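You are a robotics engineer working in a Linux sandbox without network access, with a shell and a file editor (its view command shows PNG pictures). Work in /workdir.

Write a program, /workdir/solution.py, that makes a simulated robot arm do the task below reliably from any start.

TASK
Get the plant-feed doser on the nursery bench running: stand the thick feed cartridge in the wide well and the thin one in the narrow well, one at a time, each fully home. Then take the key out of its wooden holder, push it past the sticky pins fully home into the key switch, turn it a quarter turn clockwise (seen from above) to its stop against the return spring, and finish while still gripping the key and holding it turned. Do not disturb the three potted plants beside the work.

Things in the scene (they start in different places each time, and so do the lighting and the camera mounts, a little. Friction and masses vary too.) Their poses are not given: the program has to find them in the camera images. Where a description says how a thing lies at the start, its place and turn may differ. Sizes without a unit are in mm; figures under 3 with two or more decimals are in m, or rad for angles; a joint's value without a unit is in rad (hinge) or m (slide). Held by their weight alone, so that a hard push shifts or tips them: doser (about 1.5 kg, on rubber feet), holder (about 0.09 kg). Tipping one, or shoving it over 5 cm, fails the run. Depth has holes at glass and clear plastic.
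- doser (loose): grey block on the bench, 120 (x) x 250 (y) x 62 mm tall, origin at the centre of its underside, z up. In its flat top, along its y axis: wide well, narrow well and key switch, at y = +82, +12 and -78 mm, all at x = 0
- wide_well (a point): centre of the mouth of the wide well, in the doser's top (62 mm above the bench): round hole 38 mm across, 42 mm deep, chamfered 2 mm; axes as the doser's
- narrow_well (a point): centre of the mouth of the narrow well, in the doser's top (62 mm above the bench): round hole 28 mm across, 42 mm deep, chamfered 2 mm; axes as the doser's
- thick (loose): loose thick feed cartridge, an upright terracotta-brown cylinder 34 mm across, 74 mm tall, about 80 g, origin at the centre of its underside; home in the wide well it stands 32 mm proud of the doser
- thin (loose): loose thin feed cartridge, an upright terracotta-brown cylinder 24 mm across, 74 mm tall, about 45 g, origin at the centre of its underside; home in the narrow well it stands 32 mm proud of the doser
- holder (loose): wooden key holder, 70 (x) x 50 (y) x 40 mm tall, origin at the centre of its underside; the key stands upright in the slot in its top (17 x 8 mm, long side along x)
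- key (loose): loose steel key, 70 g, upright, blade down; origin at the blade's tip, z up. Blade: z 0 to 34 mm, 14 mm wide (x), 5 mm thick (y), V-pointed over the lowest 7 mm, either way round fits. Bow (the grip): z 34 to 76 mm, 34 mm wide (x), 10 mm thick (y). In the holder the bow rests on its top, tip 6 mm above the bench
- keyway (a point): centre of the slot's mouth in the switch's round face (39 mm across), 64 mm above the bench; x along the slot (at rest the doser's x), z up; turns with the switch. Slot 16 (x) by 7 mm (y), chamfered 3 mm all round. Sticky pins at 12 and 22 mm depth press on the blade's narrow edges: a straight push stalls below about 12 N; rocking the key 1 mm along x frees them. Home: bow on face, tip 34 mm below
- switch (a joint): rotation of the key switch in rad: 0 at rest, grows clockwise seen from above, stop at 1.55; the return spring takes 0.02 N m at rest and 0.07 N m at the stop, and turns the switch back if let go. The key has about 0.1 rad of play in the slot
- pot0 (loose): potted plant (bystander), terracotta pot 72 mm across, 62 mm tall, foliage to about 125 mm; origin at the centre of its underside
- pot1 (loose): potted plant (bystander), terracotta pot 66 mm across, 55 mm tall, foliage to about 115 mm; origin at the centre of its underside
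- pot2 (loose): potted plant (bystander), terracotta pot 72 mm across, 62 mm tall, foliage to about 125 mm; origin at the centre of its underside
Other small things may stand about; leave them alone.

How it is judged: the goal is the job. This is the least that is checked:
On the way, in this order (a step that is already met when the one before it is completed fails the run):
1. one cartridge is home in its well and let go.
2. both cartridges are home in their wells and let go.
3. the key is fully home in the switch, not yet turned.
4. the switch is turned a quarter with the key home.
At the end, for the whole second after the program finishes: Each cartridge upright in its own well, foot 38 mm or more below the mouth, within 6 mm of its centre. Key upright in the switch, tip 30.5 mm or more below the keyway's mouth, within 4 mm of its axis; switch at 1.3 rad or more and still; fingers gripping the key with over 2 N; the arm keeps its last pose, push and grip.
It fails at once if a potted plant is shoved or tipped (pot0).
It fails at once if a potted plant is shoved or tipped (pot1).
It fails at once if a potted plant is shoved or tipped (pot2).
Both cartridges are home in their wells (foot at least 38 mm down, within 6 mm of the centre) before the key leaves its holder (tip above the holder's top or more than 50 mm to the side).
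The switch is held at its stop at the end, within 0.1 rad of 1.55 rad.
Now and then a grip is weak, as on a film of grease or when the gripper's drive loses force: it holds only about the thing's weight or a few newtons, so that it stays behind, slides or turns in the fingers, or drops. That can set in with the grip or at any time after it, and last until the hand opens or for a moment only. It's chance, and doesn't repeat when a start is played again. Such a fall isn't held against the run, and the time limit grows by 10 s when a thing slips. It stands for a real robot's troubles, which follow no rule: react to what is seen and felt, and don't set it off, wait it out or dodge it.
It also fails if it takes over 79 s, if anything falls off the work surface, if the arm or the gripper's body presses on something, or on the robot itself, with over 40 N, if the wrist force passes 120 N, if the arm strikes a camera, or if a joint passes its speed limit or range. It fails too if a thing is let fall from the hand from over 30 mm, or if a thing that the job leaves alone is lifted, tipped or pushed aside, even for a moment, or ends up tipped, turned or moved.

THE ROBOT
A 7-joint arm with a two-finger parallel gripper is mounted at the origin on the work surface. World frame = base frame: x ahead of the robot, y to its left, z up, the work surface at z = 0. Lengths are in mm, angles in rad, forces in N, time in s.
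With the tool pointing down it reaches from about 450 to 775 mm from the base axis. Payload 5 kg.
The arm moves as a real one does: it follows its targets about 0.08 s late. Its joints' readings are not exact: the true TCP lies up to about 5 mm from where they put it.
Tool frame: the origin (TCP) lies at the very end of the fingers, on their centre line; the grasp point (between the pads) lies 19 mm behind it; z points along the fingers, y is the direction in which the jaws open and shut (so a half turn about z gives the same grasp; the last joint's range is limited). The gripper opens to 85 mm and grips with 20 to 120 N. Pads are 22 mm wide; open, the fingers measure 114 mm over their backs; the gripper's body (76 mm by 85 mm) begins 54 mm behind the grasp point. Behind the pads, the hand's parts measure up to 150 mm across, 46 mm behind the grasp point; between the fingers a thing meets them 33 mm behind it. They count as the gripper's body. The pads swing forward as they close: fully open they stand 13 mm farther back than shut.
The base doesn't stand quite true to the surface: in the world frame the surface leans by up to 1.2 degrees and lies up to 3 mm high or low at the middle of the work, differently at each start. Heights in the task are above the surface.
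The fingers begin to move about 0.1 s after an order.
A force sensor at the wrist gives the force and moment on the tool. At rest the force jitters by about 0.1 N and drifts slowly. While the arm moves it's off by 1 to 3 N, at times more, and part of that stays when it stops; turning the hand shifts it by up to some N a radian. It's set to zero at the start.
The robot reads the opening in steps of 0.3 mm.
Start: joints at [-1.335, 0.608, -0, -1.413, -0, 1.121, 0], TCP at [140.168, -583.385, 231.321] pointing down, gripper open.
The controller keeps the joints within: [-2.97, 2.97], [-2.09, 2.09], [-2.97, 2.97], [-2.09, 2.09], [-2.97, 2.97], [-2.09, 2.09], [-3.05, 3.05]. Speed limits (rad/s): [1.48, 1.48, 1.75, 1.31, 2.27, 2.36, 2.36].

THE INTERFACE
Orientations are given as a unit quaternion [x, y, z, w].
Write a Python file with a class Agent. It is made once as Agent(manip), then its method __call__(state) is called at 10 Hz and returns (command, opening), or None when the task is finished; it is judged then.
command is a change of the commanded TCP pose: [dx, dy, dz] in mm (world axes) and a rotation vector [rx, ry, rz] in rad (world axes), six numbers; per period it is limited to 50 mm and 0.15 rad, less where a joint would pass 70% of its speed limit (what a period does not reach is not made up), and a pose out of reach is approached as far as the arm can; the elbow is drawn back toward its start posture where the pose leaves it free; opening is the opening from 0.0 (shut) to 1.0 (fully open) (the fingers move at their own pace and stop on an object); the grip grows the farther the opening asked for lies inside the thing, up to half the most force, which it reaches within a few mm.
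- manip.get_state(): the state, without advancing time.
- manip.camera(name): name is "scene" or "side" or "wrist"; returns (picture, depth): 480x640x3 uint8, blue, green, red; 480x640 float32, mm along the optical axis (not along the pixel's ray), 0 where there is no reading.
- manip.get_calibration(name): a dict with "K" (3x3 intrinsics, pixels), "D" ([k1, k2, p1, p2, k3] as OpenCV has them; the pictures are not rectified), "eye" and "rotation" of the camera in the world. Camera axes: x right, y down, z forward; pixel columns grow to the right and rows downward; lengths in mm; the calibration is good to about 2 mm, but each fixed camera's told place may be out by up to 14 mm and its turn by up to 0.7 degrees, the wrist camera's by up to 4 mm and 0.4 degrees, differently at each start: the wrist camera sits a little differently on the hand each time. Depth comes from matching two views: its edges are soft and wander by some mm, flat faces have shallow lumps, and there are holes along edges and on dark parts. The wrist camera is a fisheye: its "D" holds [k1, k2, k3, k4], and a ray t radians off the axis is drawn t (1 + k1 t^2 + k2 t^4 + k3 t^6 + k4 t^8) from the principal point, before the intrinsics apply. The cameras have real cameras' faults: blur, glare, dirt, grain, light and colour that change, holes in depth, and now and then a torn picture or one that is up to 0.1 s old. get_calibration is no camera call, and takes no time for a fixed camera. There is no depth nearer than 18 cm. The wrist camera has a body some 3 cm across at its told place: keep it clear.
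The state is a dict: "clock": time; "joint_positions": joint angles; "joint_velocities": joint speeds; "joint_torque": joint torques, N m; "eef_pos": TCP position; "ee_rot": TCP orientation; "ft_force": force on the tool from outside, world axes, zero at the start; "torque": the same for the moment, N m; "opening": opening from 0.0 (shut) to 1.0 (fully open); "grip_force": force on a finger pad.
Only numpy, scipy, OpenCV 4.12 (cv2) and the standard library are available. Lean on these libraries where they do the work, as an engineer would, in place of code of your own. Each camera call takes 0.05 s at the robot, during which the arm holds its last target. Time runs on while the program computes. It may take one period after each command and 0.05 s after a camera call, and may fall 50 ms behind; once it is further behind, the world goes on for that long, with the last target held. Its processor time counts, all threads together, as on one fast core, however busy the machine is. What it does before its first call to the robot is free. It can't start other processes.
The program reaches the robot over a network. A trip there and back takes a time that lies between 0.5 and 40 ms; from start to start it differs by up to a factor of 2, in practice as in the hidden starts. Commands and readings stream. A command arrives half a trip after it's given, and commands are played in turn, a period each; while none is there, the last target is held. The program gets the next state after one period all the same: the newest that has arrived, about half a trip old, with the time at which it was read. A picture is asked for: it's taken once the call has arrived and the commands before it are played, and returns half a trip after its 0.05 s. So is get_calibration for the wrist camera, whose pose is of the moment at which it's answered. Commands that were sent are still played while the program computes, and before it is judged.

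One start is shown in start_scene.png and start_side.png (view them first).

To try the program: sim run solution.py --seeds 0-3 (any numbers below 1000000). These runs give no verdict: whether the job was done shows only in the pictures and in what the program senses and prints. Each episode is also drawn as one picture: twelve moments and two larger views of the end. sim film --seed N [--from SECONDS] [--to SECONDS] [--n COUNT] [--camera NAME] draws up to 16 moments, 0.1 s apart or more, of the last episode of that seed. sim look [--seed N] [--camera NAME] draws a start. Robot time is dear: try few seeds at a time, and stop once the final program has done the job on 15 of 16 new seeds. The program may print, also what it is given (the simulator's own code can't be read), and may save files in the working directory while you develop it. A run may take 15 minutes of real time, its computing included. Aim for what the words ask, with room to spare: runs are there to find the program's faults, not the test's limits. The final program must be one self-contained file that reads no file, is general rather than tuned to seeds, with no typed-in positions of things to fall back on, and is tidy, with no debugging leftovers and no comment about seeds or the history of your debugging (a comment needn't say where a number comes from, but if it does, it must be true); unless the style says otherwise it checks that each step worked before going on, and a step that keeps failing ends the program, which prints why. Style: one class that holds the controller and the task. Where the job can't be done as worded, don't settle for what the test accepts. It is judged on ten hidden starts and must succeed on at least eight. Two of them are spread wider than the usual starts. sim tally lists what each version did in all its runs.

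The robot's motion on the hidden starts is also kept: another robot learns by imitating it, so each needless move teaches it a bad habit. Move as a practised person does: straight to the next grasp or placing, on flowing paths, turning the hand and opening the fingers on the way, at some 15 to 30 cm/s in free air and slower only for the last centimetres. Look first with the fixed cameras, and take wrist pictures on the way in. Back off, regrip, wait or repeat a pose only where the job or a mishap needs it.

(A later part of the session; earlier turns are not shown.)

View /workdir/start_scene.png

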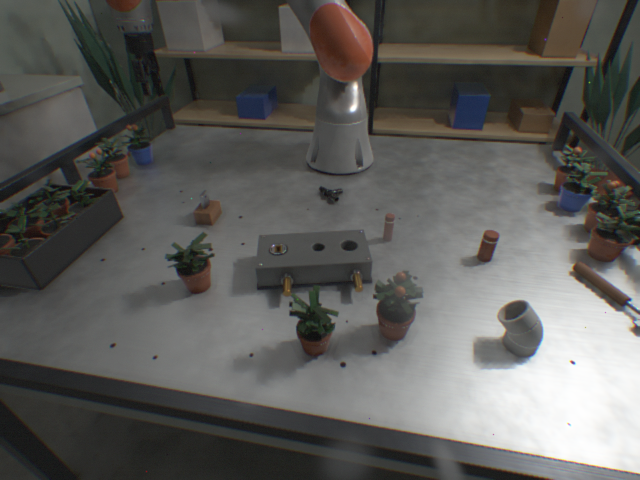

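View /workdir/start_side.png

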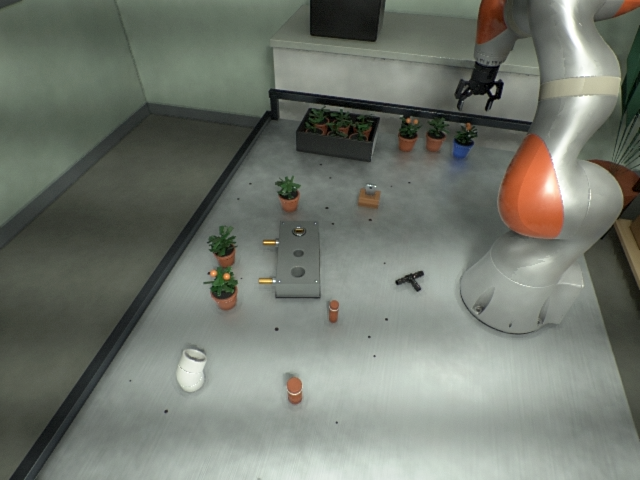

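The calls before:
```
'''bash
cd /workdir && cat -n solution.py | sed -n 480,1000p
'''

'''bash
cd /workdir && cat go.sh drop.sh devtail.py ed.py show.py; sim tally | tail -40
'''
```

```text
   480	            room = np.min(distances, initial=room)
   481	        return room
   482	
   483	    def _facing_doser(self):
   484	        """The yaw that is square to the doser and leaves the last joint room for the quarter turn."""
   485	        return self._nearest(self.doser.yaw, np.arctan2(self.doser.pos[1], self.doser.pos[0]) + 0.5, np.pi)
   486	
   487	    # ------------------------------------------------------------------ geometry
   488	
   489	    @staticmethod
   490	    def _nearest(angle, wanted, period):
   491	        return angle + period * np.round((wanted - angle) / period)
   492	
   493	    @staticmethod
   494	    def _turned(points, yaw):
   495	        return Rotation.from_rotvec(yaw * UP).apply(points)
   496	
   497	    def _on_doser(self, point):
   498	        return self.doser.pos + self._turned(point, self.doser.yaw)
   499	
   500	    def _beyond(self, points, box, size):
   501	        """How far points lie outside the footprint of a box; negative within it."""
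   502	        local = self._turned(points - box.pos, -box.yaw)
   503	        return np.max(np.abs(local[:, :2]) - np.array(size[:2]) / 2, axis=1)
   504	
   505	    @staticmethod
   506	    def _circle(radius, centre):
   507	        angles = np.linspace(0, 2 * np.pi, 36, endpoint=False)
   508	        return radius * np.c_[np.cos(angles), np.sin(angles), 0 * angles] + centre
   509	
   510	    @staticmethod
   511	    def _rectangle(size, centre=(0, 0, 0)):
   512	        return np.array([[1, -1, 0], [1, 1, 0], [-1, 1, 0], [-1, -1, 0]]) * [size[0] / 2, size[1] / 2, 0] + centre
   513	
   514	    def _box(self, size, low, high):
   515	        return np.vstack([self._rectangle(size, height * UP) for height in (low, high)])
   516	
   517	    def _cylinder(self, diameter, low, high):
   518	        return np.vstack([self._circle(diameter / 2, height * UP) for height in (low, high)])
   519	
   520	    @staticmethod
   521	    def _pieces(corners, closed=True, longest=4.0):
   522	        """A polygon cut into short pieces, as pairs of points."""
   523	        corners = np.asarray(corners, float)
   524	        ends = np.roll(corners, -1, axis=0) if closed else corners[1:]
   525	        lines = (np.linspace(a, b, int(np.linalg.norm(b - a) / longest) + 2) for a, b in zip(corners, ends))
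   526	        return np.concatenate([np.stack([line[:-1], line[1:]], axis=1) for line in lines])
   527	
   528	    @staticmethod
   529	    def _cells(points):
   530	        index = ((points[..., :2] - MAP_ORIGIN) / CELL).astype(int)
   531	        return tuple(np.clip(index, 0, np.array(MAP_SHAPE) - 1).T)
   532	
   533	    def _map(self, points, values=1.0, merge=np.add):
   534	        grid = np.zeros(MAP_SHAPE, np.float32)
   535	        merge.at(grid, self._cells(points), np.asarray(values, np.float32))
   536	        grid[[0, -1]] = grid[:, [0, -1]] = 0
   537	        return grid
   538	
   539	    @staticmethod
   540	    def _peak(grid, blur=0.0):
   541	        grid = cv2.GaussianBlur(grid, (0, 0), blur / CELL) if blur else grid
   542	        return MAP_ORIGIN + (np.array(np.unravel_index(np.argmax(grid), grid.shape)) + 0.5) * CELL
   543	
   544	    def _forget(self, spot, radius):
   545	        self.obstacles = self.obstacles[np.linalg.norm(self.obstacles[:, :2] - spot[:2], axis=1) > radius]
   546	
   547	    # ------------------------------------------------------------------ pictures
   548	
   549	    def _lens(self, name):
   550	        """A camera's calibration, with the ray of each pixel scaled to unit depth."""
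   551	        told = self.manip.get_calibration(name)
   552	        pixels = np.dstack(np.meshgrid(np.arange(640.0), np.arange(480.0))).reshape(-1, 1, 2)
   553	        undistort = cv2.fisheye.undistortPoints if name == "wrist" else cv2.undistortPoints
   554	        rays = np.dstack([undistort(pixels, told["K"], told["D"]).reshape(480, 640, 2), np.ones((480, 640))])
   555	        return Record(K=told["K"], D=told["D"], fisheye=name == "wrist", rays=rays.astype(np.float32),
   556	                      eye=told["eye"], rot=Rotation.from_quat(told["rotation"]))
   557	
   558	    def _look(self, name):
   559	        """Take a picture: its channels, its points in the bench frame and their heights."""
   560	        lens = self.lenses[name]
   561	        before = self.manip.get_state()
   562	        picture, depth = self.manip.camera(name)
   563	        view = Record(lens=lens, depth=depth, eye=self.level.apply(lens.eye), rot=self.level * lens.rot)
   564	        if name == "wrist":
   565	            self._place_wrist_view(view, before, self.manip.get_state())
   566	        stride = 2 if name == "wrist" else 1
   567	        valid = np.zeros(depth.shape, bool)
   568	        valid[::stride, ::stride] = depth[::stride, ::stride] > 0
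   569	        points = view.rot.apply(lens.rays[valid] * depth[valid][:, None]) + view.eye
   570	        near = (np.abs(points[:, 2]) < 220) & (np.hypot(points[:, 0], points[:, 1]) < 900)
   571	        view.points = points[near]
   572	        view.areas = (depth[valid][near] * stride / lens.K[0, 0]) ** 2
   573	        view.plane = self._fit_bench(view.points)
   574	        view.heights = view.points[:, 2] - view.points[:, :2] @ view.plane[:2] - view.plane[2]
   575	
   576	        smooth = cv2.GaussianBlur(cv2.medianBlur(picture, 3).astype(np.float32), (0, 0), 0.8) + 8
   577	        bench = smooth[valid][near][np.abs(view.heights) < 4][::20]
   578	        white = np.median(bench / bench.mean(axis=1, keepdims=True), axis=0)
   579	        blue, green, red = (channel / gain for channel, gain in zip(cv2.split(smooth), white))
   580	        view.channels = cv2.merge([np.sqrt((blue + green + red) / 75),
   581	                                   3 * (red - green) / (red + green), 2 * (green - blue) / (green + blue)])
   582	        view.colours = view.channels[valid][near]
   583	        return view
   584	
   585	    def _place_wrist_view(self, view, before, after):
   586	        """Work out where the camera was, and how far sideways it would be out for an old picture."""
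   587	        back = min(1.0, SHUTTER_LAG / max(after["clock"] - before["clock"], 1e-3))
   588	        oldest, first, last = (Rotation.from_quat(state["ee_rot"]) for state in (self.earlier, before, after))
   589	        hand = Rotation.from_rotvec(back * (first * last.inv()).as_rotvec()) * last
   590	        tcp = back * before["eef_pos"] + (1 - back) * after["eef_pos"]
   591	        moved = self.level.apply(tcp - self.earlier["eef_pos"])
   592	        view.drift = np.linalg.norm(moved[:2]) + 60 * (hand * oldest.inv()).magnitude()
   593	        view.tcp, view.hand = self.level.apply(tcp), self.level * hand
   594	        view.eye, view.rot = view.tcp + view.hand.apply(view.lens.eye), view.hand * view.lens.rot
   595	
   596	    @staticmethod
   597	    def _fit_bench(points):
   598	        """The bench as z = a x + b y + c."""
   599	        points = points[np.abs(points[:, 2]) < 35][::7]
   600	        if len(points) < 100:
   601	            raise RuntimeError("the bench is not in the picture")
   602	        terms = np.c_[points[:, :2], np.ones(len(points))]
   603	        plane = np.array([0, 0, np.median(points[:, 2])])
   604	        for band in (15, 8, 4, 3):
   605	            close = np.abs(terms @ plane - points[:, 2]) < band
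   606	            plane = np.linalg.lstsq(terms[close], points[close, 2], rcond=None)[0]
   607	        return plane
   608	
   609	    @staticmethod
   610	    def _above(view, spot, height=0.0):
   611	        """The point at a height above the bench that a view shows."""
   612	        return np.r_[spot[:2], view.plane @ [spot[0], spot[1], 1] + height]
   613	
   614	    @staticmethod
   615	    def _project(lens, points):
   616	        """Pixels of points given in a camera's frame."""
   617	        rays = (points / np.maximum(points[..., 2:], 1)).reshape(-1, 1, 3)
   618	        if lens.fisheye:
   619	            pixels = cv2.fisheye.distortPoints(rays[..., :2].copy(), lens.K, lens.D)
   620	        else:
   621	            pixels = cv2.projectPoints(rays, np.zeros(3), np.zeros(3), lens.K, lens.D)[0]
   622	        return pixels.reshape(points.shape[:-1] + (2,))
   623	
   624	    def _pixels(self, view, points):
   625	        return self._project(view.lens, (points - view.eye) @ view.rot.as_matrix())
   626	
   627	    def _match_top(self, view, size, yaws, near=None):
   628	        """The best place and turn for the top face of a box among the points of a view."""
   629	        on = self._map(view.points[np.abs(view.heights - size[2]) < 7]) > 0
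   630	        off = self._map(view.points[view.heights < size[2] - 25]) > 0
   631	        half = int(np.hypot(*size[:2]) / 2 / CELL) + 5
   632	        evidence = np.pad(np.where(on, 1, -1.0 * off).astype(np.float32), half)
   633	        corner = np.zeros(2, int)
   634	        if near is not None:
   635	            corner = np.maximum(np.array(self._cells(near)) - 14, 0)
   636	            evidence = evidence[corner[0]:, corner[1]:][:2 * half + 29, :2 * half + 29]
   637	        x, y = np.mgrid[-half:half + 1, -half:half + 1] * CELL
   638	        best = Record(score=-np.inf)
   639	        for yaw in yaws:
   640	            beyond = np.maximum(np.abs(x * np.cos(yaw) + y * np.sin(yaw)) - size[0] / 2,
   641	                                np.abs(y * np.cos(yaw) - x * np.sin(yaw)) - size[1] / 2)
   642	            kernel = (np.clip(-beyond / 3, -1, 1) * (beyond < 16)).astype(np.float32)
   643	            scores = cv2.matchTemplate(evidence, kernel, cv2.TM_CCORR) / np.abs(kernel).sum()
   644	            if scores.max() > best.score:
   645	                spot = self._peak(scores) + corner * CELL
   646	                best = Record(score=scores.max(), yaw=yaw, pos=self._above(view, spot, size[2]))
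   647	        return best
   648	
   649	    @staticmethod
   650	    def _fit_edges(channels, draw, contrast, guess, spread, reaches, bleed=1.0):
   651	        """Fit the outline of a model to the edges in a picture.
   652	
   653	        draw(parameters) gives the outline's pieces in pixels, anticlockwise. contrast holds for
   654	        each piece the mix of channels that rises across it outward; its fourth column marks pieces
   655	        across which it may as well fall. spread is the uncertainty of the guess, and bleed that of
   656	        the pixels by which blur swells the outline. Each round searches one of the reaches.
   657	        Returns the parameters, and the share of the outline in sight that lies on an edge.
   658	        """
   659	        guess, spread = np.asarray(guess, float), np.asarray(spread, float)
   660	        fitted = guess.copy()
   661	        contrast = np.atleast_2d(contrast)
   662	        for reach in reaches:
   663	            pieces = draw(fitted)
   664	            middle, along = pieces.mean(axis=1), pieces[:, 1] - pieces[:, 0]
   665	            normal = along[:, ::-1] * [-1, 1] / (np.linalg.norm(along, axis=1)[:, None] + 1e-9)
   666	            offsets = np.arange(-reach - 1, reach + 1.1, 0.5)
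   667	            probes = (middle[:, None] + offsets[:, None] * normal[:, None]).astype(np.float32)
   668	            samples = cv2.remap(channels, probes, None, cv2.INTER_LINEAR, borderValue=(np.nan,) * 3)
   669	            profile = np.sum(samples * contrast[:, None, :3], axis=2)
   670	            rise = profile[:, 4:] - profile[:, :-4]
   671	            in_sight = np.isfinite(rise).all(axis=1)
   672	            rise = np.nan_to_num(np.where(contrast[:, 3:], np.abs(rise), rise))
   673	            peak = np.clip(rise.argmax(axis=1), 1, rise.shape[1] - 2)
   674	            a, b, c = (rise[np.arange(len(peak)), peak + k] for k in (-1, 0, 1))
   675	            usable = in_sight & (b > 0.025) & (b >= a) & (b >= c)
   676	            found = usable * (offsets[peak + 2] + 0.25 * (a - c) / np.minimum(a - 2 * b + c, -1e-6))
   677	
   678	            moves = [draw(fitted + nudge).mean(axis=1) - middle for nudge in np.diag(spread / 100)]
   679	            slopes = np.c_[100 * np.sum(moves * normal[None], axis=2).T, np.full(len(found), bleed)]
   680	            pull = np.r_[(guess - fitted) / spread, 0]
   681	            weights = usable * 1.0
   682	            for tightness in range(1, 7):
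   683	                step = np.linalg.solve((slopes.T * weights) @ slopes + np.eye(len(pull)),
   684	                                       (slopes.T * weights) @ found + pull)
   685	                misses = found - slopes @ step
   686	                weights = usable / (1 + (misses / max(1.0, reach / 2 / tightness)) ** 2)
   687	            fitted += step[:-1] * spread
   688	        return fitted, np.sum(usable & (np.abs(misses) < 2)) / max(in_sight.sum(), 0.4 * len(found))
   689	
   690	    # ------------------------------------------------------------------ the first look
   691	
   692	    def _calibrate_wrist(self):
   693	        """Correct the wrist camera's mount by where it sees the open pads, and level the frame."""
   694	        lens = self.lenses["wrist"] = self._lens("wrist")
   695	        hand = Rotation.from_quat(self.state["ee_rot"])
   696	        lens.eye, lens.rot = hand.inv().apply(lens.eye - self.tcp), hand.inv() * lens.rot
   697	        x, y, z = PAD_OUTLINE
   698	        edges = (([[x, y + 1.5, z], [x, y + 6, z]], 0.4), ([[3 - x, y, z], [x - 3, y, z]], 1.2),
   699	                 ([[-x, y, z - 22], [-x, y, z - 3]], 1.6))
   700	        pad = np.concatenate([self._pieces(edge, False, step) for edge, step in edges])
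   701	        pads = np.concatenate([pad, pad[:, ::-1] * [1, -1, 1]])
   702	        corrected = lambda error: (lens.eye + error[:3], Rotation.from_rotvec(error[3:]) * lens.rot)
   703	
   704	        def draw(error):
   705	            eye, rot = corrected(error)
   706	            return self._project(lens, (pads - eye) @ rot.as_matrix())
   707	
   708	        for _ in range(4):
   709	            view = self._look("wrist")
   710	            error, quality = self._fit_edges(view.channels, draw, [*-GREY, 0], np.zeros(6),
   711	                                             [2, 2, 2, 0.002, 0.002, 0.002], (16, 6, 4, 4), bleed=0)
   712	            if quality > 0.75:
   713	                lens.eye, lens.rot = corrected(error)
   714	                break
   715	        else:
   716	            self._say("the pads are not seen clearly; the wrist camera's mount is taken as told")
   717	        self.level = Rotation.align_vectors([UP], [[-view.plane[0], -view.plane[1], 1]])[0]
   718	        self.bench_z = view.plane[2]
   719	        self._sense(self.state)
   720	        self.ordered = self._measured()
   721	        heading = self.ordered.rot.apply([1, 0, 0])
   722	        self.pose = np.r_[self.tcp, np.arctan2(heading[1], heading[0]), 0]
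   723	
   724	    def _survey(self):
   725	        """Find the things and map the obstacles with the two fixed cameras."""
< truncated lines 247-307 >
...        for yaw in np.arange(-1.6, 1.5, 0.08)}
   787	        yaw = min(matches, key=lambda yaw: np.prod([1 - score for score, _ in matches[yaw]]))
   788	        self.holder = self._sighted(max(matches[yaw], key=lambda match: match[0])[1], HOLDER[2], yaw)
   789	        return True
   790	
   791	    def _distance_from(self, others, points):
   792	        free = (self._map(others) == 0).astype(np.uint8)
   793	        return CELL * cv2.distanceTransform(free, cv2.DIST_L2, 3)[self._cells(points)]
   794	
   795	    def _match_holder(self, view, spot, yaw):
   796	        """How well, and where, the holder's silhouette less the key's matches a fixed view."""
   797	        foot, middle = self._above(view, spot), self._above(view, spot, 25)
   798	        centre = self._pixels(view, middle)
   799	        drawing = np.zeros((41, 41), np.uint8)
   800	        for corners, shade in ((self._box(HOLDER, 0, HOLDER[2]), 255),
   801	                               (self._box(BOW, HOLDER[2] + 15, KEY_IN_HOLDER + KEY_HEIGHT), 0)):
   802	            pixels = self._pixels(view, foot + self._turned(corners, yaw)) - centre + 20
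   803	            cv2.fillConvexPoly(drawing, cv2.convexHull((16 * pixels).astype(np.int32)), shade, shift=4)
   804	        patch = np.clip(cv2.getRectSubPix(view.channels, (61, 61), tuple(centre))[..., 1], 0, 0.6)
   805	        scores = cv2.matchTemplate(patch ** 2, cv2.blur(drawing.astype(np.float32), (3, 3)) ** 2,
   806	                                   cv2.TM_CCOEFF_NORMED)
   807	        _, score, _, where = cv2.minMaxLoc(scores)
   808	        column, row = np.clip(np.round(centre + where - 10).astype(int), 0, [639, 479])
   809	        ray = view.rot.apply(view.lens.rays[row, column])
   810	        return score, view.eye + ray * (middle[2] - view.eye[2]) / ray[2]
   811	
   812	    # ------------------------------------------------------------------ looks on the way in
   813	
   814	    def _note(self, thing, view, pos, yaw, quality):
   815	        """Take over a sighting, and tell whether it can be relied on.
   816	
   817	        A picture may be a little old. That does no harm if the hand was only coming down, except
   818	        that the thing then seems lower than it is.
   819	        """
   820	        miss = np.linalg.norm((pos - thing.pos)[:2])
   821	        repeated = bool(thing.levels) and miss < 1.5
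   822	        sunken = pos[2] < thing.pos[2] - 2.5 and not (repeated and abs(pos[2] - thing.levels[-1]) < 1.5)
   823	        thing.levels = thing.levels[-2:] + [pos[2]]
   824	        thing.pos, thing.yaw = np.r_[pos[:2], thing.pos[2] if sunken else max(thing.levels)], yaw
   825	        sure = not sunken and (repeated or (view.drift < 1.2 and quality > 0.7 and miss < 25))
   826	        if sure and thing.rough is not None:
   827	            self._anchor(thing.pos - thing.rough, thing)
   828	        return sure
   829	
   830	    def _anchor(self, offset, thing):
   831	        """The fixed cameras' error, seen at one thing, applies to the others as well."""
   832	        thing.rough = None
   833	        self.bench_z += offset[2]
   834	        self.obstacles, self.plants = (points + offset * [1, 1, 0] for points in (self.obstacles, self.plants))
   835	        for other in (self.doser, self.holder, *self.cartridges):
   836	            if other.rough is not None:
   837	                other.pos, other.rough = other.pos + offset, other.rough + offset
   838	
   839	    def _unhidden(self, view):
   840	        """The channels of a wrist picture, blanked where the hand or a cartridge it moved is seen."""
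   841	        bodies = [np.vstack([self._rectangle((24, self.gap + 20), UP), self._rectangle((50, 160), -55 * UP),
   842	                             self._rectangle((4, 200), (-60, 0, -55))])]
   843	        if self.held:
   844	            size = (BOW[0] if self.held.thing is self.key else self.held.width + 2, self.held.width + 4)
   845	            end = self.held.tip - (BLADE - 12) * UP * (self.held.thing is self.key)
   846	            bodies.append(np.vstack([self._rectangle(size, end), self._rectangle(size)]))
   847	        bodies = [view.tcp + view.hand.apply(body) for body in bodies]
   848	        bodies += [self._cylinder(cartridge.width + 8, WELL_DEPTH, CARTRIDGE_HEIGHT) + cartridge.pos
   849	                   for cartridge in self.cartridges if cartridge.home]
   850	        mask = np.zeros(view.channels.shape[:2], np.uint8)
   851	        for body in bodies:
   852	            cv2.fillConvexPoly(mask, cv2.convexHull(self._pixels(view, body).astype(np.int32)), 1)
   853	        return np.where(mask[..., None], np.float32(np.nan), view.channels)
   854	
   855	    def _fit_upright(self, view, outline, contrast, pos, yaw, spread):
   856	        """Fit the place and turn of an upright thing to a wrist picture."""
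   857	        draw = lambda p: self._pixels(view, outline @ Rotation.from_rotvec(-p[3] * UP).as_matrix() + p[:3])
   858	        fitted, quality = self._fit_edges(self._unhidden(view), draw, contrast, [*pos, yaw], spread, (12, 7, 4, 4))
   859	        return Record(pos=np.r_[fitted[:2], pos[2]], yaw=fitted[3], quality=quality)
   860	
   861	    def _fit_brown(self, view, corners, pos, yaw, spread):
   862	        """Fit the silhouette of a convex brown body."""
   863	        pixels = self._pixels(view, pos + self._turned(corners, yaw)).astype(np.float32)
   864	        outline = self._pieces(corners[cv2.convexHull(pixels, clockwise=True, returnPoints=False)[:, 0]])
   865	        return self._fit_upright(view, outline, [*-RED, 0], pos, yaw, spread)
   866	
   867	    def _see_doser(self, view):
   868	        doser = self.doser
   869	        eye, top = self._turned(view.eye - doser.pos, -doser.yaw), self._rectangle(DOSER)
   870	        # A top edge is unmistakable only where the side below it is out of sight.
   871	        parts = [(self._pieces([a, b], closed=False), [*GREY, 1]) for a, b in zip(top, np.roll(top, -1, axis=0))
   872	                 if (eye - (a + b) / 2) @ (a + b) < -10 * np.linalg.norm(a + b)]
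   873	        switch = [(self._circle(19.5, KEYWAY), -GREY), (self._rectangle((28, 19), KEYWAY), -YELLOW)]
   874	        wells = [(self._circle(width / 2 + 2.5, well - 1.5 * UP), GREY) for width, well in WELLS.items()]
   875	        screws = [(self._circle(4.1, screw)[::3], -GREY) for screw in self._rectangle((100, 230), UP)]
   876	        parts += [(self._pieces(corners), [*mix, 0]) for corners, mix in switch + wells + screws]
   877	        outline = np.concatenate([pieces for pieces, _ in parts])
   878	        contrast = np.repeat([mix for _, mix in parts], [len(pieces) for pieces, _ in parts], axis=0)
   879	        match = self._match_top(view, DOSER, doser.yaw + np.linspace(-0.12, 0.12, 7), doser.pos)
   880	        fit = max((self._fit_upright(view, outline, contrast, self._above(view, guess.pos, DOSER[2]), guess.yaw,
   881	                                     (5, 5, 1, 0.03)) for guess in (match, doser)), key=lambda fit: fit.quality)
   882	        return fit.quality > 0.5 and self._note(doser, view, fit.pos, fit.yaw, fit.quality)
   883	
   884	    def _see_holder(self, view):
   885	        holder = self.holder
   886	        guesses = [self._match_top(view, HOLDER, holder.yaw + turn + np.linspace(-0.72, 0.72, 13), holder.pos)
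   887	                   for turn in (0, np.pi / 2)]
   888	        fit = max((self._fit_brown(view, self._box(HOLDER, -HOLDER[2], 0), self._above(view, guess.pos, HOLDER[2]),
   889	                                   guess.yaw, (4, 4, 0.5, 0.1)) for guess in (*guesses, holder)),
   890	                  key=lambda fit: fit.quality)
   891	        return fit.quality > 0.65 and self._note(holder, view, fit.pos, fit.yaw, fit.quality - 0.1)
   892	
   893	    def _see_cartridge(self, view, cartridge):
   894	        """Find a standing cartridge by its top in the depth, then by its silhouette if that is clear."""
   895	        base = max(cartridge.pos[2] - self.bench_z, 0)
   896	        base *= base > 12
   897	        on_top = (np.abs(view.heights - base - CARTRIDGE_HEIGHT) < 4) & (view.colours @ RED > 0)
   898	        top, areas = view.points[on_top, :2], view.areas[on_top]
   899	        distances = np.linalg.norm(top - cartridge.pos[:2], axis=1)
   900	        if np.sum(distances < 45) < 40:
   901	            return False
   902	        centre = top[np.argsort(distances)[:30]].mean(axis=0)
   903	        for radius in (30, 24, 22, 22):
   904	            distances = np.linalg.norm(top - centre, axis=1)
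   905	            if not np.any(distances < radius):
   906	                return False
   907	            centre = top[distances < radius].mean(axis=0)
   908	        width = min(WELLS, key=lambda width: abs(0.46 * width - np.percentile(distances[distances < 22], 90)))
   909	        fullness = areas[distances < 22].sum() / (np.pi * width ** 2 / 4)
   910	        foot = self._above(view, centre, base)
   911	        corners = np.vstack([self._cylinder(width - 3, 0, CARTRIDGE_HEIGHT),
   912	                             self._cylinder(width, 1.5, CARTRIDGE_HEIGHT - 1.5)])
   913	        fit = self._fit_brown(view, corners, foot, 0.0, (3, 3, 0.1, 1e-3))
   914	        if max(fit.quality, fullness) < 0.6:
   915	            return False
   916	        cartridge.width = width
   917	        return self._note(cartridge, view, fit.pos if fit.quality > 0.6 else foot, 0.0, max(fit.quality, fullness))
   918	
   919	    def _see_held(self, view):
   920	        """Measure how the held thing sits in the fingers, from the depth of its near flank."""
   921	        held, lens = self.held, view.lens
   922	        window = np.s_[150:380, 220:380]
   923	        x, y, z = (lens.rot.apply((lens.rays[window] * view.depth[window][..., None]).reshape(-1, 3)) + lens.eye).T
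   924	        flank = (np.abs(x) < 45) & (z > 0) & (z < min(85, view.tcp[2] - self.doser.pos[2] - 8))
   925	        if held.askew:
   926	            return
   927	        if held.thing is self.key:
   928	            blade = flank & (np.abs(y) < 2.5) & (x < 13)
   929	            if blade.sum() > 15:
   930	                # The bow hides the blade down to a height that follows the key when it slides.
   931	                slide = (np.percentile(z[blade], 10) - KEY_GRIP + 11.5) / 1.15
   932	                held.tip = np.array([np.percentile(x[blade], 90) - 7, 0, KEY_GRIP + slide * (abs(slide) > 4.5)])
   933	                held.gauged &= abs(slide) < 4.5
   934	            return
   935	        flank &= np.abs(y) < 0.3 * held.width
   936	        if flank.sum() < 100:
   937	            return
   938	        axis, z = x[flank] - np.sqrt((held.width / 2 - 0.6) ** 2 - y[flank] ** 2), z[flank]
   939	        close = z < np.percentile(z, 70)
   940	        for _ in range(3):
   941	            line = np.polyfit(z[close], axis[close], 1)
   942	            misses = np.abs(np.polyval(line, z) - axis)
   943	            close = misses <= max(0.8, np.percentile(misses, 30))
   944	        # The soft edge of the depth hides the last few millimetres.
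   945	        slide = np.percentile(z[close], 98) + 4.5 - CARTRIDGE_GRIP
   946	        slant = line[0] * (abs(line[0]) > 0.1)
   947	        end = CARTRIDGE_GRIP + slide * (abs(slide) > 4.5)
   948	        held.tip = np.array([np.median(axis[close] + slant * (end - z[close])), 0, end])
   949	        held.pitch = -np.arctan(slant)
   950	        held.gauged &= abs(slide) < 4.5
   951	
   952	    def _check_seated(self, view):
   953	        """Check that the cartridge just let go stands as low in its well as it should."""
   954	        cartridge = self.unchecked
   955	        over = np.linalg.norm((view.points - cartridge.pos)[:, :2], axis=1) < 35
   956	        proud = view.heights[over & (view.heights > DOSER[2] + 15)] - DOSER[2]
   957	        if len(proud) > 60 and abs(np.percentile(proud, 70) - (CARTRIDGE_HEIGHT - WELL_DEPTH)) < 3:
   958	            self._say(f"the {cartridge.width} mm cartridge is home")
   959	            self.unchecked, cartridge.doubted = None, False
   960	        elif not cartridge.doubted:
   961	            cartridge.doubted = True
   962	        else:
   963	            self.unchecked, cartridge.home, cartridge.lost = None, False, True
   964	            raise RuntimeError(f"the {cartridge.width} mm cartridge is not home in its well")
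   965	
   966	    def _see_fallen(self, view, thing):
   967	        """Where a stray thing's lower end is, which way its axis points, and what it rests on."""
   968	        is_key = thing is self.key
   969	        doser, holder = self._beyond(view.points, self.doser, DOSER), self._beyond(view.points, self.holder, HOLDER)
   970	        support = DOSER[2] * (doser < 0) + HOLDER[2] * (holder < 0)
   971	        raised = view.heights - support
   972	        stray = (raised > 5) & (np.abs(doser) > 4) & (self._distance_from(self.plants, view.points) > 16)
   973	        for other in self.cartridges:
   974	            if other is not thing:
   975	                stray &= np.linalg.norm((view.points - other.pos)[:, :2], axis=1) > other.width / 2 + 9
   976	        if is_key:
   977	            for place in (self.holder.pos, self._on_doser(KEYWAY)):
   978	                if np.sum(stray & (raised > 30) & (np.linalg.norm((view.points - place)[:, :2], axis=1) < 22)) > 30:
   979	                    return Record(foot=place, axis=UP)
   980	            stray &= (raised < 14) & (np.abs(holder) > 4) & (view.colours @ RED < 0.25)
   981	            stray &= (doser < 0) | (holder < 0) | (self._distance_from(self.obstacles, view.points) > 6)
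   982	        else:
   983	            stray &= (holder > 8) & (view.colours @ RED > 0.15) & (view.colours @ (RED - 0.8 * YELLOW) > 0)
   984	        spot = self._peak(self._map(view.points[stray], view.areas[stray]), blur=12)
   985	        body = stray & (np.linalg.norm(view.points[:, :2] - spot, axis=1) < 65)
   986	        if view.areas[body].sum() < 500:
   987	            return None
   988	        top = np.percentile(view.heights[body], 90)
   989	        if not is_key and top - np.median(support[body]) > 55 or abs(top - 94) < 3 > np.ptp(
   990	                np.percentile(view.heights[body], [60, 90])) and np.ptp(view.points[body, :2], axis=0).max() < 55:
   991	            centre = view.points[body & (view.heights > top - 4)].mean(axis=0)
   992	            return Record(foot=self._above(view, centre, top - CARTRIDGE_HEIGHT), axis=UP)
   993	
   994	        near = body
   995	        for _ in range(3):
   996	            centre = view.points[body].mean(axis=0)
   997	            axis = np.r_[np.linalg.eigh(np.cov(view.points[body, :2].T))[1][:, -1], 0]
   998	            side = np.cross(UP, axis)
   999	            along, across = (view.points - centre) @ axis, (view.points - centre) @ side
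  1000	            body = near & (np.abs(across) < 21)
```

```text
#!/bin/bash
cat solution.py devtail.py > dev.py; sim run dev.py --seeds $1
#!/bin/bash
(cat solution.py devtail.py; echo "WHAT=$2; DIST=$3"; cat droptail.py) > devdrop.py; sim run devdrop.py --seeds $1 | cut -c1-200

import pickle as _pk, time as _tm, os as _os
_Base = Agent
class _Rec:
    def __init__(s, m):
        s.m=m; e=m.get_calibration('scene')['eye']; s.name='r_%.2f_%.2f'%(e[0],e[1]); s.n=0; _os.makedirs('data/'+s.name,exist_ok=True); [_os.remove('data/'+s.name+'/'+f) for f in _os.listdir('data/'+s.name)]; s.f=open('data/'+s.name+'/log','wb'); print('log',s.name); s.pic=None
    def put(s,k,v): _pk.dump((k,v),s.f); s.f.flush()
    def get_state(s): return s.m.get_state()
    def get_calibration(s,n): c=s.m.get_calibration(n); s.put('cal',(n,c)); return c
    def camera(s,n):
        a=s.m.get_state(); r=s.m.camera(n); s.pic=dict(name=n,im=r[0],d=r[1].astype('f4'),a=a,b=s.m.get_state()); return r
class Agent(_Base):
    def __init__(s,m):
        s.rec=_Rec(m); s.views=[]; super().__init__(s.rec)
    def _look(s,n,*a,**k):
        v=super()._look(n,*a,**k); p=s.rec.pic; p['me']={k:_pk.dumps(getattr(s,k)) for k in ('held','doser','holder','cartridges','key','level','bench_z','plants','obstacles') if hasattr(s,k)}; s.views.append((p,v)); return v
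    def _note(s,t,v,pos,yaw,q):
        o=pos-t.pos; r=super()._note(t,v,pos,yaw,q); s._say('   %s d=%s drift %.1f q %.2f %s'%(getattr(t,'name','doser' if t is s.doser else 'holder'),o.round(1),v.drift,q,r)); return r
    def _see_held(s,v):
        super()._see_held(v); s._say('   held %s pitch %.2f %s'%(s.held.tip.round(1),s.held.pitch,s.held.gauged))
    def _see_fallen(s,v,t):
        r=super()._see_fallen(v,t); s._say('   fallen %s'%(r and {k:np.round(x,2) for k,x in vars(r).items()})); return r
    def _fit_edges(s,ch,draw,*a,**k):
        f,q=_Base._fit_edges(ch,draw,*a,**k)
        if s.views and q>=getattr(s.views[-1][1],'q',0): v=s.views[-1][1]; v.q=q; d=draw(f); v.drawn=(d,np.ones(len(d),bool),np.ones(len(d),bool))
        return f,q
    def _say(s,t): s.rec.put('said',(s.state['clock'],str(t))); super()._say(t)
    def __call__(s,st):
        t=_tm.process_time()
        try: c=super().__call__(st)
        except Exception:
            import traceback; print(traceback.format_exc()); c=None
        for p,v in s.views: p['drawn']=getattr(v,'drawn',None); s.rec.n+=1; p['d']=(p['d']*16).astype('u2'); _pk.dump(p,open('data/%s/p%03d'%(s.rec.name,s.rec.n),'wb'))
        s.views=[]
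        s.rec.put('log',dict(st,cmd=s.pose[:3].copy(),tcp=s.tcp,width=s.width,cpu=_tm.process_time()-t,cyaw=s.pose[3],pitch=s.pose[4]))
        return c
s=open('solution.py').read()
def between(a,b,new):
    global s
    i=s.index(a); j=s.index(b,i) if b else len(s); s=s[:i]+new+s[j:]
def rep(a,b):
    global s
    assert a in s,a
    s=s.replace(a,b)
def save(): open('solution.py','w').write(s)
import pickle,sys,glob,numpy as np,cv2
np.set_printoptions(suppress=True,linewidth=220)
def load(k,pics=True):
    D=glob.glob('data/r_'+k+'*')[0]; f=open(D+'/log','rb'); d=dict(log=[],pics=[pickle.load(open(x,'rb')) for x in sorted(glob.glob(D+'/p*'))] if pics else [],said=[],cal=[])
    for p in d['pics']: p['d']=p['d'].astype('f4')/16
    while True:
        try: k,v=pickle.load(f); d[k].append(v)
        except Exception: return d
if __name__=='__main__':
  d=load(sys.argv[1])
  if sys.argv[2]=='log':
    for l in d['log']:
        if float(sys.argv[3])<=l['clock']<=float(sys.argv[4]): print('%.2f'%l['clock'],l['tcp'].round(2),(l['cmd']-l['tcp']).round(2),'%.3f'%l['cyaw'],'F',l['ft_force'].round(1),'T',l['torque'].round(2),'gap %.1f/%.0f g %.0f'%(l['opening']*85,l['width'],l['grip_force']))
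  else:
    ims=[]; lo,hi=(float(sys.argv[3]),float(sys.argv[4])) if len(sys.argv)>3 else (1,99)
    for p in d['pics']:
        if not lo<=p['b']['clock']<=hi: continue
        v=p['im'].copy()
        if p.get('drawn') and sys.argv[2]!='raw':
            for q,s,o in zip(p['drawn'][0].mean(1),*p['drawn'][1:]): cv2.circle(v,tuple(q.round().astype(int).tolist()),1,(0,255,0) if o else (0,0,255) if s else (255,0,0))
        cv2.putText(v,'%.1f'%p['b']['clock'],(5,20),0,.7,(0,255,255),2); ims.append(v)
    ims+=[ims[0]*0]*(-len(ims)%4)
    cv2.imwrite('pics/w.png',cv2.resize(np.vstack([np.hstack(ims[i:i+4]) for i in range(0,len(ims),4)]),None,fx=.78,fy=.78,interpolation=cv2.INTER_AREA))
version 1, grab.py: 8 runs, on seeds 0-7; peak wrist force 0 N, highest fall 0 mm, largest shift of a thing to be left alone 0 mm
version 2, survey.py: 1 runs, on seeds 0; peak wrist force 5 N, highest fall 0 mm, largest shift of a thing to be left alone 0 mm
version 3, dev.py: 2 runs, on seeds 0-1; peak wrist force 124 N, highest fall 36 mm, largest shift of a thing to be left alone 128 mm
version 4, dev.py: 2 runs, on seeds 0-1; peak wrist force 31 N, highest fall 3 mm, largest shift of a thing to be left alone 0 mm
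version 5, dev.py: 3 runs, on seeds 0-2; peak wrist force 21 N, highest fall 0 mm, largest shift of a thing to be left alone 0 mm
version 6, dev.py: 3 runs, on seeds 0-2; peak wrist force 43 N, highest fall 0 mm, largest shift of a thing to be left alone 0 mm
version 7, dev.py: 8 runs, on seeds 3-10; peak wrist force 35 N, highest fall 1 mm, largest shift of a thing to be left alone 0 mm
version 8, dev.py: 4 runs, on seeds 11-14; peak wrist force 40 N, highest fall 0 mm, largest shift of a thing to be left alone 0 mm
version 9, devdrop.py: 1 runs, on seeds 12; peak wrist force 26 N, highest fall 41 mm, largest shift of a thing to be left alone 0 mm
The program as it stands hasn't run.
```

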